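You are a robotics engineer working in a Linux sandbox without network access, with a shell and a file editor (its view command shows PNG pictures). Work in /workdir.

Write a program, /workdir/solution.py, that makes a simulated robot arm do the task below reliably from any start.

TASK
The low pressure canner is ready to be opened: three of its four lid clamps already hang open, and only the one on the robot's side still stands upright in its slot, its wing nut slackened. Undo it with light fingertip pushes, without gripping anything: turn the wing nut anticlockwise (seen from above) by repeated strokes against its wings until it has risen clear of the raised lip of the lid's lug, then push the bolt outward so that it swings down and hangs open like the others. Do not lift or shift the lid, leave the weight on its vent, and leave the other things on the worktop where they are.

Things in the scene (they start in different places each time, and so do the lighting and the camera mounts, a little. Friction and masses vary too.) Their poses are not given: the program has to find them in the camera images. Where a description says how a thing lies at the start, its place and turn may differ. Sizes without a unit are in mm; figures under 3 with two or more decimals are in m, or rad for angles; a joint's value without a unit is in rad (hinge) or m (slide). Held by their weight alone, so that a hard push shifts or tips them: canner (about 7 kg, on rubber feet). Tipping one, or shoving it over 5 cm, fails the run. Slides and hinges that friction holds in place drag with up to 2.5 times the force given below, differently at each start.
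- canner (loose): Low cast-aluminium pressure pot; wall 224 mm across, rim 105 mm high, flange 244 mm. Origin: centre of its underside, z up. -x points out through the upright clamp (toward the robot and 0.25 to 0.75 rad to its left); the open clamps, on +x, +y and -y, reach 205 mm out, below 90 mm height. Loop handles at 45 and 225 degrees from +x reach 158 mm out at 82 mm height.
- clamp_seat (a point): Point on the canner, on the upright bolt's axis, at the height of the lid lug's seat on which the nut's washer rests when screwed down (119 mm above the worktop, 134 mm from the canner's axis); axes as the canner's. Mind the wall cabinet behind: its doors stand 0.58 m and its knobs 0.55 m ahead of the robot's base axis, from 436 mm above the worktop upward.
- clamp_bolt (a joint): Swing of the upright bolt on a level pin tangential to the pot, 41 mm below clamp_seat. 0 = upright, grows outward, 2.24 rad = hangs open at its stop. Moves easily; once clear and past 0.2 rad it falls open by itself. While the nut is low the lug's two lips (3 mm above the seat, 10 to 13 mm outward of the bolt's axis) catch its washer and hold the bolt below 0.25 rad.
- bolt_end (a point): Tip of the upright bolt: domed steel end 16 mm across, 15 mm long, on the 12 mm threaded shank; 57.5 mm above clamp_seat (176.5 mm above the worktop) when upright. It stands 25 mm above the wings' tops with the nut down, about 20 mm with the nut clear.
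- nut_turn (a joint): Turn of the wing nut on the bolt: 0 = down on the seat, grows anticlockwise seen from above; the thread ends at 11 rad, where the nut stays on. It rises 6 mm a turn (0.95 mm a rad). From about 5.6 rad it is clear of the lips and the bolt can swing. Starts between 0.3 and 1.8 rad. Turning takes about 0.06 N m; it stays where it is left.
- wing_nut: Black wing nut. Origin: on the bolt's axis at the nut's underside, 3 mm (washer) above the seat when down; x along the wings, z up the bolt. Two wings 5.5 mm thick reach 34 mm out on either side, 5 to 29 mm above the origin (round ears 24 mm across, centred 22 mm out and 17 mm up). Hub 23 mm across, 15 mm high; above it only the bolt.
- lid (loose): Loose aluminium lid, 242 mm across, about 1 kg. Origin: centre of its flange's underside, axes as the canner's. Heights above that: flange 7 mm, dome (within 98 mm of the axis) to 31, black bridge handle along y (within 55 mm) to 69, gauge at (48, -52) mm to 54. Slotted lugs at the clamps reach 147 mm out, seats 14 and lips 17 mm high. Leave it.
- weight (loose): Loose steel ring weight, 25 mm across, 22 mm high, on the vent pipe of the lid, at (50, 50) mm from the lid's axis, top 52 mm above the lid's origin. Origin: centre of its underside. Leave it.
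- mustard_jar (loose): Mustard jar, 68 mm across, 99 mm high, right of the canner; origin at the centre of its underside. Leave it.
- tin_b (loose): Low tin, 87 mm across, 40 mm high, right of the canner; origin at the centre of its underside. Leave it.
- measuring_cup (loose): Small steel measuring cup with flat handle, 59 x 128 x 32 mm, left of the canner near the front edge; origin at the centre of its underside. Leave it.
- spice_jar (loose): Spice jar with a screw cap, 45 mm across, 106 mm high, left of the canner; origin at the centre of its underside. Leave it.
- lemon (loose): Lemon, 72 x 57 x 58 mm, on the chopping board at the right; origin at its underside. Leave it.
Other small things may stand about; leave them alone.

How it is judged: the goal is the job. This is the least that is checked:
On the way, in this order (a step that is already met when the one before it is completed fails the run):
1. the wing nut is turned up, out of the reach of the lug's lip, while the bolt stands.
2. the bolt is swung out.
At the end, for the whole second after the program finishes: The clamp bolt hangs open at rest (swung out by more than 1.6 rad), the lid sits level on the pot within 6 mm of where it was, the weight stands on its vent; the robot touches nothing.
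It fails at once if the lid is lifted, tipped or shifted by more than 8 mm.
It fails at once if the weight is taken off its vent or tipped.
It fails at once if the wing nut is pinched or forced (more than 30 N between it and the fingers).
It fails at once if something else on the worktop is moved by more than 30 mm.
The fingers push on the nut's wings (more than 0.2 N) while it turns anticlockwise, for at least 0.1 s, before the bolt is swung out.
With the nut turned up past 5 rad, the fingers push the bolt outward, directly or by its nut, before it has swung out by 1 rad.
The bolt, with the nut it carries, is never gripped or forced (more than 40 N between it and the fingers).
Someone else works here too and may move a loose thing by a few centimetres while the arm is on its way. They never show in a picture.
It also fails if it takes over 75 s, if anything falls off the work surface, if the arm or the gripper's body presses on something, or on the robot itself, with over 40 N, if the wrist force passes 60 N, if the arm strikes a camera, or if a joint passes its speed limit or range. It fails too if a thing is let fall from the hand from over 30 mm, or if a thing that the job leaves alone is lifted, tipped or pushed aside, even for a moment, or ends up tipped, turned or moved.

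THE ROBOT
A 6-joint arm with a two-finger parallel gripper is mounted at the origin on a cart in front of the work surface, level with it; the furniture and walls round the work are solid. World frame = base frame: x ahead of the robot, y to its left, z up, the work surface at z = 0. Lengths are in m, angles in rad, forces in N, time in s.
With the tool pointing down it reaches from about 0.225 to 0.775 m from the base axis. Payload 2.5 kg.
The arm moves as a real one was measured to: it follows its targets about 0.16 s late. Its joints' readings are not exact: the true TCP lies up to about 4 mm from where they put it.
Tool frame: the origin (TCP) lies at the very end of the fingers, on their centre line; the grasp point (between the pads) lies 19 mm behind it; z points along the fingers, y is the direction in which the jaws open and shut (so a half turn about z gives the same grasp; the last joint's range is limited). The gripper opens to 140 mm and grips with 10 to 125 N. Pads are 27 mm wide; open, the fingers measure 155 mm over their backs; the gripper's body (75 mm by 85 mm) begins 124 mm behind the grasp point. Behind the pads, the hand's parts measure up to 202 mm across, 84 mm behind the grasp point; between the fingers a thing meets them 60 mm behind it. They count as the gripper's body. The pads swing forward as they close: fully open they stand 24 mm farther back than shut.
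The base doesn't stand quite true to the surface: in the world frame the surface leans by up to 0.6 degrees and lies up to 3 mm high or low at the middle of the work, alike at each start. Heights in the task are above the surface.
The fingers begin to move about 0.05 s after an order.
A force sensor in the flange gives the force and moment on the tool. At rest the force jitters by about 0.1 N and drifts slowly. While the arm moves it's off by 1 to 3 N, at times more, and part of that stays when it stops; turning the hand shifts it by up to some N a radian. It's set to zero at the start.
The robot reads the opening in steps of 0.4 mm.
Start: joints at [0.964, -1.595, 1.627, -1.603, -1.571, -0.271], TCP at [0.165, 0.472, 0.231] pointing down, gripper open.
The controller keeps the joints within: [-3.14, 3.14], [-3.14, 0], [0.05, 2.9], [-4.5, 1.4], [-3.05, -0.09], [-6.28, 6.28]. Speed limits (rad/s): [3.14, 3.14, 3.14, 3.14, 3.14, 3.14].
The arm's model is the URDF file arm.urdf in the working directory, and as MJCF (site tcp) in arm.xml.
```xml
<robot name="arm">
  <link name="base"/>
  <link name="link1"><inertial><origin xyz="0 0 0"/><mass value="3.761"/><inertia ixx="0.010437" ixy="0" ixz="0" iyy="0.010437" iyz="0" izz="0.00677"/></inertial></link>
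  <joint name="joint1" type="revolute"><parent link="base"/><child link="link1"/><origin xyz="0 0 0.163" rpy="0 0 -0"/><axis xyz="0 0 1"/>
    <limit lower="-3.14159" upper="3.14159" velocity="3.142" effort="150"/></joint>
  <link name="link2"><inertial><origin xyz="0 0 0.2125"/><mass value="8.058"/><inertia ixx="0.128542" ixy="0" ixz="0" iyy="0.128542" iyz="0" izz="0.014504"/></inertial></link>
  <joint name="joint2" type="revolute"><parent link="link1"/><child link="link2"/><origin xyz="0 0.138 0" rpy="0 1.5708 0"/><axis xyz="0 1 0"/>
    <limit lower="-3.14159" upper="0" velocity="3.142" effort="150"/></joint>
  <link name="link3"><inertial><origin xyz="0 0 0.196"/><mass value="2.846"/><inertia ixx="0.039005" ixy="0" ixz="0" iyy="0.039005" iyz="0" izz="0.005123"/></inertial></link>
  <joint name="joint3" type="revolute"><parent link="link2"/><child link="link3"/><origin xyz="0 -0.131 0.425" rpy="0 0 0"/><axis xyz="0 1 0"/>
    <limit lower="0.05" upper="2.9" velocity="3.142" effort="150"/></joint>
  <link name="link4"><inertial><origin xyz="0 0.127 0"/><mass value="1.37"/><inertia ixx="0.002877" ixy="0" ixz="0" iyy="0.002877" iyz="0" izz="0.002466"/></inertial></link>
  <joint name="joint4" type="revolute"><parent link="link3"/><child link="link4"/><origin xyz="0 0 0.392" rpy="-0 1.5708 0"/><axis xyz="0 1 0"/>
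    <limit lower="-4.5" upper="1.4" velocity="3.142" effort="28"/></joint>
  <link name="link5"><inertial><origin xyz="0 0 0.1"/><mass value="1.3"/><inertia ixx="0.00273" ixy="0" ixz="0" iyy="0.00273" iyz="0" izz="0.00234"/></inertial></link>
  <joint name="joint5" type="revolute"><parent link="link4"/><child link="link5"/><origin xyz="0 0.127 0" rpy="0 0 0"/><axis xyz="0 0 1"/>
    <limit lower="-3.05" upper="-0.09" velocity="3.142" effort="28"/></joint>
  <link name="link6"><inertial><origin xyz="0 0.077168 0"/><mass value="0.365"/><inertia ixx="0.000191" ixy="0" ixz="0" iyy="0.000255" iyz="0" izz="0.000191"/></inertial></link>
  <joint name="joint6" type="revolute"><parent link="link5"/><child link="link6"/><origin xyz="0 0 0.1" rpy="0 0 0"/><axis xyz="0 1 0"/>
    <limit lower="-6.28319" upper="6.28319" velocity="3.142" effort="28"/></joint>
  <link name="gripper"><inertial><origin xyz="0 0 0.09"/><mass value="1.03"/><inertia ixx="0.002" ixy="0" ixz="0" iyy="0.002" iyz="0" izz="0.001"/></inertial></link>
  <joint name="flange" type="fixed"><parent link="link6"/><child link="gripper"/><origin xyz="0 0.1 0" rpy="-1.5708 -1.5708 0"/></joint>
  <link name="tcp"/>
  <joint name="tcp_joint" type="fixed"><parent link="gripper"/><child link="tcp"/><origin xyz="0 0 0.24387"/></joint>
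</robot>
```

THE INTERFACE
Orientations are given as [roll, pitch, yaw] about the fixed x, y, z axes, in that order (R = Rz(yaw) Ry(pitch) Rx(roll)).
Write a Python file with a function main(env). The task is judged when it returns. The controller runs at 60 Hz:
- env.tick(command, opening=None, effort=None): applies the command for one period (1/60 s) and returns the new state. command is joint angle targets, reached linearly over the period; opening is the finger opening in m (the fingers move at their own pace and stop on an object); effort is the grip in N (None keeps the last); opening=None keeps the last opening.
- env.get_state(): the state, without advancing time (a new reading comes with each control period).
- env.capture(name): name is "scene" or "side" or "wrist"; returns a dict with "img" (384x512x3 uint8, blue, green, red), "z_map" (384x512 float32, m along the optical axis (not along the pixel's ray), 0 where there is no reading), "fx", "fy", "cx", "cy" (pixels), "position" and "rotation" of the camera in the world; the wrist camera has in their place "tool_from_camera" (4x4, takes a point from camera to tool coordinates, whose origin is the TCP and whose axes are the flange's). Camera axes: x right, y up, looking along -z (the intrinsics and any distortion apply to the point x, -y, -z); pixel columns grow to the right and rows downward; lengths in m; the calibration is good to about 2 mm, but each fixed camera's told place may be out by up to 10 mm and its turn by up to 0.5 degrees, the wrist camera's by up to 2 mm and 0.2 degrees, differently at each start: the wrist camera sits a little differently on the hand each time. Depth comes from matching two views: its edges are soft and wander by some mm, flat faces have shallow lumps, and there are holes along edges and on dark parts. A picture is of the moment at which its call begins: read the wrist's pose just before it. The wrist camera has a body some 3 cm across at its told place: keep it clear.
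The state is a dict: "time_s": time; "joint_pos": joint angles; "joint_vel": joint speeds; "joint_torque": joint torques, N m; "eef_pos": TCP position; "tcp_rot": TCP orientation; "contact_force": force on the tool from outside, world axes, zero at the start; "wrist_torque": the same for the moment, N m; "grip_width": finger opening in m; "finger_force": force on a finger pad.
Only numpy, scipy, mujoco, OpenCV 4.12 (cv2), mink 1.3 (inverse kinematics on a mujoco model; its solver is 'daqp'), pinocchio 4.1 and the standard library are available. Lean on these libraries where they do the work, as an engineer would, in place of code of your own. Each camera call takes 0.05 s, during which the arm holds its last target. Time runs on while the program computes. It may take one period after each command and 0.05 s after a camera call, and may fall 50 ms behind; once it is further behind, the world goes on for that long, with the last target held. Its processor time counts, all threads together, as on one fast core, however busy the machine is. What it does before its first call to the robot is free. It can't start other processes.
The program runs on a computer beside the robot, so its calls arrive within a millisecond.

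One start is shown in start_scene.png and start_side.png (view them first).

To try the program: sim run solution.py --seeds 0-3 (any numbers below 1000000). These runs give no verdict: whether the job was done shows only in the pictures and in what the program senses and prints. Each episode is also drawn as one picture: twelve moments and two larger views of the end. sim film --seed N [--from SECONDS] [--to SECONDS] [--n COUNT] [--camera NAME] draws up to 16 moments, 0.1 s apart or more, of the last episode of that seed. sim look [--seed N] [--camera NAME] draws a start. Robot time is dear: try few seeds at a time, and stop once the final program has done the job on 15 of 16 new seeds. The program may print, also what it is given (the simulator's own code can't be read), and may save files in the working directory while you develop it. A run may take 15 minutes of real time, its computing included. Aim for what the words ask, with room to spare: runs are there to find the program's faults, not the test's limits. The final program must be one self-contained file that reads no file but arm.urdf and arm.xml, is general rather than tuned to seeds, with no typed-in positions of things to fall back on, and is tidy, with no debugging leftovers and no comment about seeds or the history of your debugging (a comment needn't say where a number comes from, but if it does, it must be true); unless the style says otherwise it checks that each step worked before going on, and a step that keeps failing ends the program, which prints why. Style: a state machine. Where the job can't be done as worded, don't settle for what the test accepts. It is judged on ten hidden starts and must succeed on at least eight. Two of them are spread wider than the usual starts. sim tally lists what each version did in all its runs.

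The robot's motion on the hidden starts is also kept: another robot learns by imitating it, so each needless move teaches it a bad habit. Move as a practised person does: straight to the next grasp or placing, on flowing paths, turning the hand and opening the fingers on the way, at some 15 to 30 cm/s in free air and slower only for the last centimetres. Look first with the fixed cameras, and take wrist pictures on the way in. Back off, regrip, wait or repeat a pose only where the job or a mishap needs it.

View /workdir/start_scene.png

View /workdir/start_side.png

```bash
cd /workdir; ls -la; cat arm.xml; sim --help; sim run --help; sim film --help; sim look --help; nproc
```

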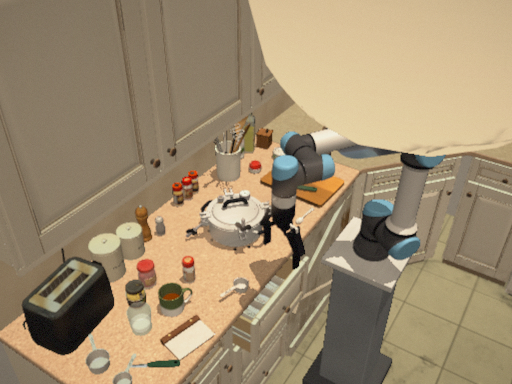

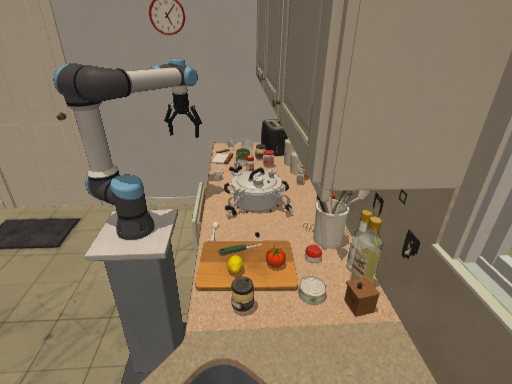

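```text
total 616
drwxr-xr-x  3 agent agent   4096 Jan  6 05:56 .
drwxr-xr-x 23 root  root    4096 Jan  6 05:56 ..
-rw-r--r--  1 agent agent   2854 Jan  1  1970 arm.urdf
-rw-r--r--  1 agent agent   1910 Jan  1  1970 arm.xml
drwxr-xr-x  2 agent agent   4096 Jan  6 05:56 pics
-rw-r--r--  1 agent agent 315648 Jan  1  1970 start_scene.png
-rw-r--r--  1 agent agent 289979 Jan  1  1970 start_side.png
<mujoco model="arm">
  <compiler angle="radian" eulerseq="XYZ"/>
  <worldbody>
    <body name="link1" pos="0 0 0.163" euler="0 0 -0">
      <joint name="joint1" axis="0 0 1" range="-3.14159 3.14159" armature="2.92"/>
      <inertial pos="0 0 0" mass="3.761" fullinertia="0.010437 0.010437 0.00677 0 0 0"/>
      <body name="link2" pos="0 0.138 0" euler="0 1.5708 0">
        <joint name="joint2" axis="0 1 0" range="-3.14159 0" armature="2.93"/>
        <inertial pos="0 0 0.2125" mass="8.058" fullinertia="0.128542 0.128542 0.014504 0 0 0"/>
        <body name="link3" pos="0 -0.131 0.425" euler="0 0 0">
          <joint name="joint3" axis="0 1 0" range="0.05 2.9" armature="2.59"/>
          <inertial pos="0 0 0.196" mass="2.846" fullinertia="0.039005 0.039005 0.005123 0 0 0"/>
          <body name="link4" pos="0 0 0.392" euler="-0 1.5708 0">
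            <joint name="joint4" axis="0 1 0" range="-4.5 1.4" armature="0.304"/>
            <inertial pos="0 0.127 0" mass="1.37" fullinertia="0.002877 0.002877 0.002466 0 0 0"/>
            <body name="link5" pos="0 0.127 0" euler="0 0 0">
              <joint name="joint5" axis="0 0 1" range="-3.05 -0.09" armature="0.299"/>
              <inertial pos="0 0 0.1" mass="1.3" fullinertia="0.00273 0.00273 0.00234 0 0 0"/>
              <body name="link6" pos="0 0 0.1" euler="0 0 0">
                <joint name="joint6" axis="0 1 0" range="-6.28319 6.28319" armature="0.292"/>
                <inertial pos="0 0.077168 0" mass="0.365" fullinertia="0.000191 0.000255 0.000191 0 0 0"/>
                <body name="gripper" pos="0 0.1 0" euler="-1.5708 -1.5708 0">
                  <inertial pos="0 0 0.090" mass="1.03" diaginertia="0.002 0.002 0.001"/>
                  <site name="tcp" pos="0 0 0.24387"/>
                </body>
              </body>
            </body>
          </body>
        </body>
      </body>
    </body>
  </worldbody>
</mujoco>usage: sim [-h] {run,look,film,tally} ...

positional arguments:
  {run,look,film,tally}

options:
  -h, --help            show this help message and exit
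usage: sim run [-h] [--seeds SEEDS] [--film] program

positional arguments:
  program

options:
  -h, --help     show this help message and exit
  --seeds SEEDS
  --film
usage: sim film [-h] [--seed SEED] [--from START] [--to STOP] [--n N]
                [--camera CAMERA]

options:
  -h, --help       show this help message and exit
  --seed SEED
  --from START
  --to STOP
  --n N
  --camera CAMERA
usage: sim look [-h] [--seed SEED] [--camera CAMERA]

options:
  -h, --help       show this help message and exit
  --seed SEED
  --camera CAMERA
4
```

```bash
cd /workdir; mkdir -p data; cat > probe0.py <<'E'
import numpy as np, pickle, time,glob
def main(env):
    s=env.get_state(); print(s)
    d={'s':s}
    for n in ['scene','side','wrist']:
        c=env.capture(n); d[n]=c
        print(n,{k:v for k,v in c.items() if k not in('img','z_map')})
    pickle.dump(d,open('data/p0_%d.pkl'%len(glob.glob('data/p0_*')),'wb'))
E
time sim run probe0.py --seeds 0; sim look --seed 1 --camera wrist; sim look --seed 1; ls pics data
```

```text
seed 0: ran (1.64 s, 0.19 s of it while the program computed)
  peaks (forces smoothed over 0.04 s; joint_speed as a share of its limit): {'wrist_N': 0.04, 'joint_speed': 0.0}
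  printed:
    {'time_s': 0.0, 'joint_pos': array([ 0.963696, -1.5945  ,  1.6272  , -1.6035  , -1.5708  , -0.271308]), 'joint_vel': array([ 0.0009352 , -0.00070374, -0.00191366, -0.00092645, -0.00152797,
            0.00014729]), 'joint_torque': array([-2.33181416e-01, -2.24269494e+01, -2.37063882e+01, -2.63853043e+00,
           -2.93065172e-02,  2.07497099e-03]), 'eef_pos': array([0.16476091, 0.47208293, 0.23119886]), 'tcp_rot': array([ 3.14158813e+00, -2.55445470e-06,  1.23500400e+00]), 'contact_force': array([0., 0., 0.]), 'wrist_torque': array([-4.16907412e-05, -5.86602048e-04,  3.54841679e-04]), 'finger_force': 0.0, 'grip_width': 0.13987}
    scene {'fx': 515.3248740572953, 'fy': 515.3248740572953, 'cx': 262.8190368950175, 'cy': 192.06596467138468, 'position': array([-0.42628248,  1.56787656,  1.43683642]), 'rotation': array([ 0.92252109,  0.01414129, -2.61493376])}
    side {'fx': 304.92281704316565, 'fy': 304.92281704316565, 'cx': 253.56039900244784, 'cy': 187.76451188520883, 'position': array([ 0.40719156, -1.07862452,  0.74511426]), 'rotation': array([ 1.07587279,  0.03212672, -0.09176652])}
    wrist {'fx': 286.8859034274207, 'fy': 286.8859034274207, 'cx': 253.8815498399178, 'cy': 189.14164149406128, 'tool_from_camera': array([[-2.89308442e-04,  9.79535338e-01,  2.01272051e-01,
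             6.69858380e-02],
           [ 9.99999949e-01,  2.55478840e-04,  1.94055136e-04,
             6.93950520e-03],
           [ 1.38663113e-04,  2.01272097e-01, -9.79535361e-01,
            -2.23641807e-01],
           [ 0.00000000e+00,  0.00000000e+00,  0.00000000e+00,
             1.00000000e+00]])}
1 run
picture: /workdir/pics/look_1.png
picture: /workdir/pics/look_2.png
data:
p0_0.pkl

pics:
look_1.png
look_2.png

real	1m21.117s
user	0m0.058s
sys	0m0.004s
```

View /workdir/pics/look_1.png

View /workdir/pics/look_2.png

```bash
cd /workdir; python -c "import matplotlib; print(matplotlib.__version__)"; cat > dv.py <<'E'
import numpy as np, pickle, cv2
from scipy.spatial.transform import Rotation as Ro
def cloud(c,T):
    z=c['z_map'];v,u=np.mgrid[:z.shape[0],:z.shape[1]]
    P=np.stack([(u-c['cx'])/c['fx']*z,-(v-c['cy'])/c['fy']*z,-z],-1)
    return P@T[:3,:3].T+T[:3,3], z>0
def pose(p,r):
    T=np.eye(4);T[:3,:3]=Ro.from_euler('xyz',r).as_matrix();T[:3,3]=p;return T
def top(P,col,x0,x1,y0,y1,res,z0,z1,r=1):
    m=(P[:,0]>x0)&(P[:,0]<x1)&(P[:,1]>y0)&(P[:,1]<y1)&(P[:,2]<z1+.05)&(P[:,2]>-.05)
    P=P[m];col=col[m];o=np.argsort(P[:,2]);P=P[o];col=col[o]
    H,W=int((x1-x0)/res),int((y1-y0)/res)
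    a=np.zeros((H,W,3),np.uint8);b=a.copy()
    hc=cv2.applyColorMap(np.uint8(np.clip((P[:,2]-z0)/(z1-z0),0,1)*255)[:,None],cv2.COLORMAP_TURBO)[:,0]
    for p,c,h in zip(P,col,hc):
        q=(int((y1-p[1])/res),int((x1-p[0])/res))
        cv2.circle(a,q,r,h.tolist(),-1);cv2.circle(b,q,r,c.tolist(),-1)
    return np.hstack([a,b])
E
cat > v0.py <<'E'
from dv import *
d=pickle.load(open('data/p0_0.pkl','rb'))
o=[]
for n in['scene','side']:
    c=d[n];P,m=cloud(c,pose(c['position'],c['rotation']))
    o.append(top(P[m],c['img'][m],.2,.8,-.3,.4,.001,0,.2,2))
cv2.imwrite('pics/a.png',np.vstack(o))
a=cv2.resize(d['scene']['img'][170:270,175:300],None,fx=6,fy=6,interpolation=cv2.INTER_CUBIC)
b=cv2.resize(d['side']['img'][140:240,195:320],None,fx=6,fy=6,interpolation=cv2.INTER_CUBIC)
cv2.imwrite('pics/b.png',np.hstack([a,b]))
E
python v0.py
```

View /workdir/pics/a.png

View /workdir/pics/b.png

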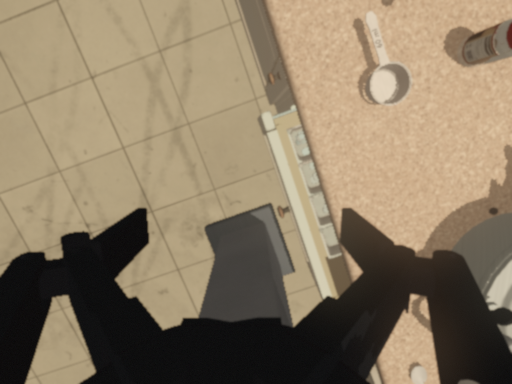

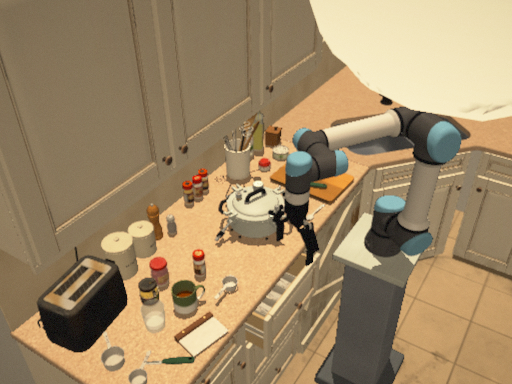

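```text
Traceback (most recent call last):
  File "<string>", line 1, in <module>
    import matplotlib; print(matplotlib.__version__)
    ^^^^^^^^^^^^^^^^^
ModuleNotFoundError: No module named 'matplotlib'
```

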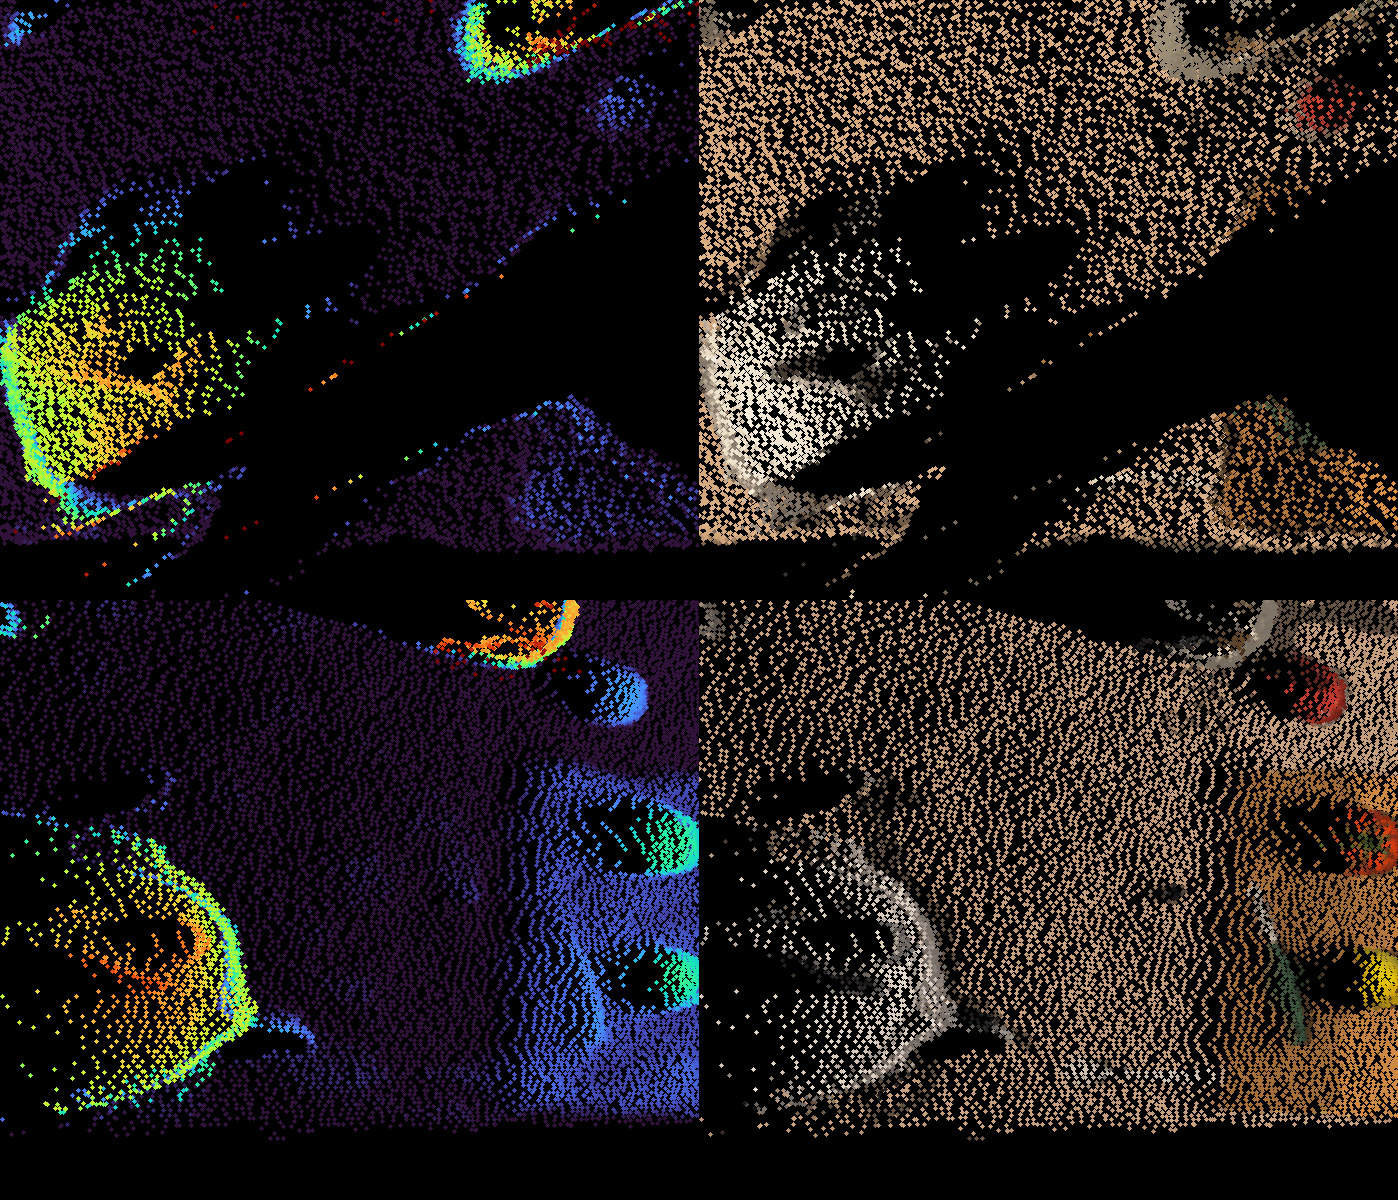

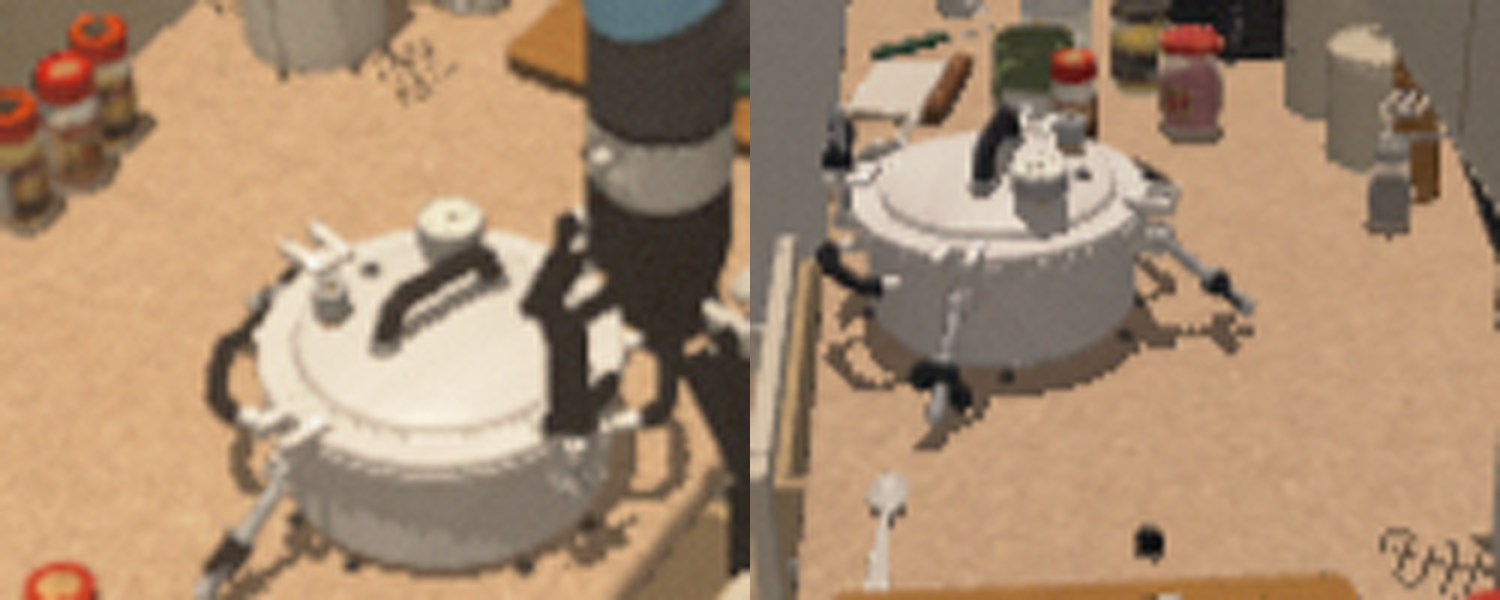

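```bash
cd /workdir; cat > probe1.py <<'E'
import numpy as np, pickle, glob, cv2, mujoco, mink
from scipy.spatial.transform import Rotation as Ro
from scipy.optimize import least_squares
def cloud(c,T):
    z=c['z_map'];v,u=np.mgrid[:z.shape[0],:z.shape[1]]
    P=np.stack([(u-c['cx'])/c['fx']*z,-(v-c['cy'])/c['fy']*z,-z],-1)
    return (P@T[:3,:3].T+T[:3,3])[z>0]
def pose(p,r):
    T=np.eye(4);T[:3,:3]=Ro.from_euler('xyz',r).as_matrix();T[:3,3]=p;return T
def coarse(P):
    q=P[(P[:,2]>.1)&(P[:,2]<.145)]
    H,xe,ye=np.histogram2d(q[:,0],q[:,1],[80,160],[[.1,.9],[-.8,.8]])
    r=np.hypot(*np.mgrid[-17:18,-17:18])
    k=(r<12)*1.-((r>14)&(r<17))
    s=cv2.filter2D(np.float32(H>0),-1,k,borderType=cv2.BORDER_CONSTANT)
    i,j=np.unravel_index(s.argmax(),s.shape);print('score',s.max())
    return np.array([xe[i],ye[j]])+.005
m=mujoco.MjModel.from_xml_path('arm.xml');cf=mink.Configuration(m);task=mink.FrameTask('tcp','site',1,1)
def ik(p,yaw):
    task.set_target(mink.SE3.from_matrix(pose(p,[np.pi,0,yaw])))
    for _ in range(2): cf.integrate_inplace(mink.solve_ik(cf,[task],1,'daqp',damping=1e-8),1)
    return cf.q.copy()
def main(env):
    s=env.get_state();cf.update(s['joint_pos']);d={'w':[],'log':[]}
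    for n in['scene','side']: d[n]=env.capture(n)
    c=coarse(np.vstack([cloud(d[n],pose(d[n]['position'],d[n]['rotation'])) for n in['scene','side']]));print(c)
    ex=np.array([np.cos(-.5),np.sin(-.5)]);ey=np.array([-ex[1],ex[0]])
    b=c-.134*ex
    cur=np.r_[s['eef_pos'],s['tcp_rot'][2]]
    def snap():
        s=env.get_state();d['w'].append((s,env.capture('wrist')))
    for g,T,sn in[(np.r_[b-.03*ey,.24,1.07],90,(40,55,70)),(np.r_[b-.03*ex+.02*ey,.205,1.07],45,())]:
        for i in range(T+25):
            u=min(1,(i+1)/T);u=u*u*(3-2*u);x=cur+(g-cur)*u
            s=env.tick(ik(x[:3],x[3]),0.,20);d['log'].append((x,s))
            if i in sn:snap()
        cur=g;snap()
    d['side2']=env.capture('side')
    pickle.dump(d,open('data/p1_%d_%d.pkl'%(c[0]*1000,c[1]*1000),'wb'))
E
time sim run probe1.py --seeds 0-3; ls data pics
```

```text
seed 0: ran (4.84 s, 0.06 s of it while the program computed)
  peaks (forces smoothed over 0.04 s; joint_speed as a share of its limit): {'wrist_N': 1.05, 'joint_speed': 0.14}
  printed:
    score 387.0
    [0.425 0.275]
seed 1: ran (4.78 s)
  peaks (forces smoothed over 0.04 s; joint_speed as a share of its limit): {'wrist_N': 1.85, 'joint_speed': 0.26}
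  printed:
    score 415.0
    [0.525 0.155]
seed 2: ran (4.78 s)
  peaks (forces smoothed over 0.04 s; joint_speed as a share of its limit): {'wrist_N': 1.91, 'joint_speed': 0.24}
  printed:
    score 405.0
    [0.565 0.175]
seed 3: ran (4.78 s)
  peaks (forces smoothed over 0.04 s; joint_speed as a share of its limit): {'wrist_N': 1.2, 'joint_speed': 0.15}
  printed:
    score 392.0
    [0.475 0.285]
seed 0 drawn, picture: /workdir/pics/film_5_0.png
seed 1 drawn, picture: /workdir/pics/film_5_1.png
seed 2 drawn, picture: /workdir/pics/film_5_2.png
seed 3 drawn, picture: /workdir/pics/film_5_3.png
4 run
data:
p0_0.pkl
p1_425_275.pkl
p1_475_285.pkl
p1_525_155.pkl
p1_565_174.pkl

pics:
a.png
b.png
film_5_0.png
film_5_1.png
film_5_2.png
film_5_3.png
look_1.png
look_2.png

real	1m7.090s
user	0m0.054s
sys	0m0.012s
```

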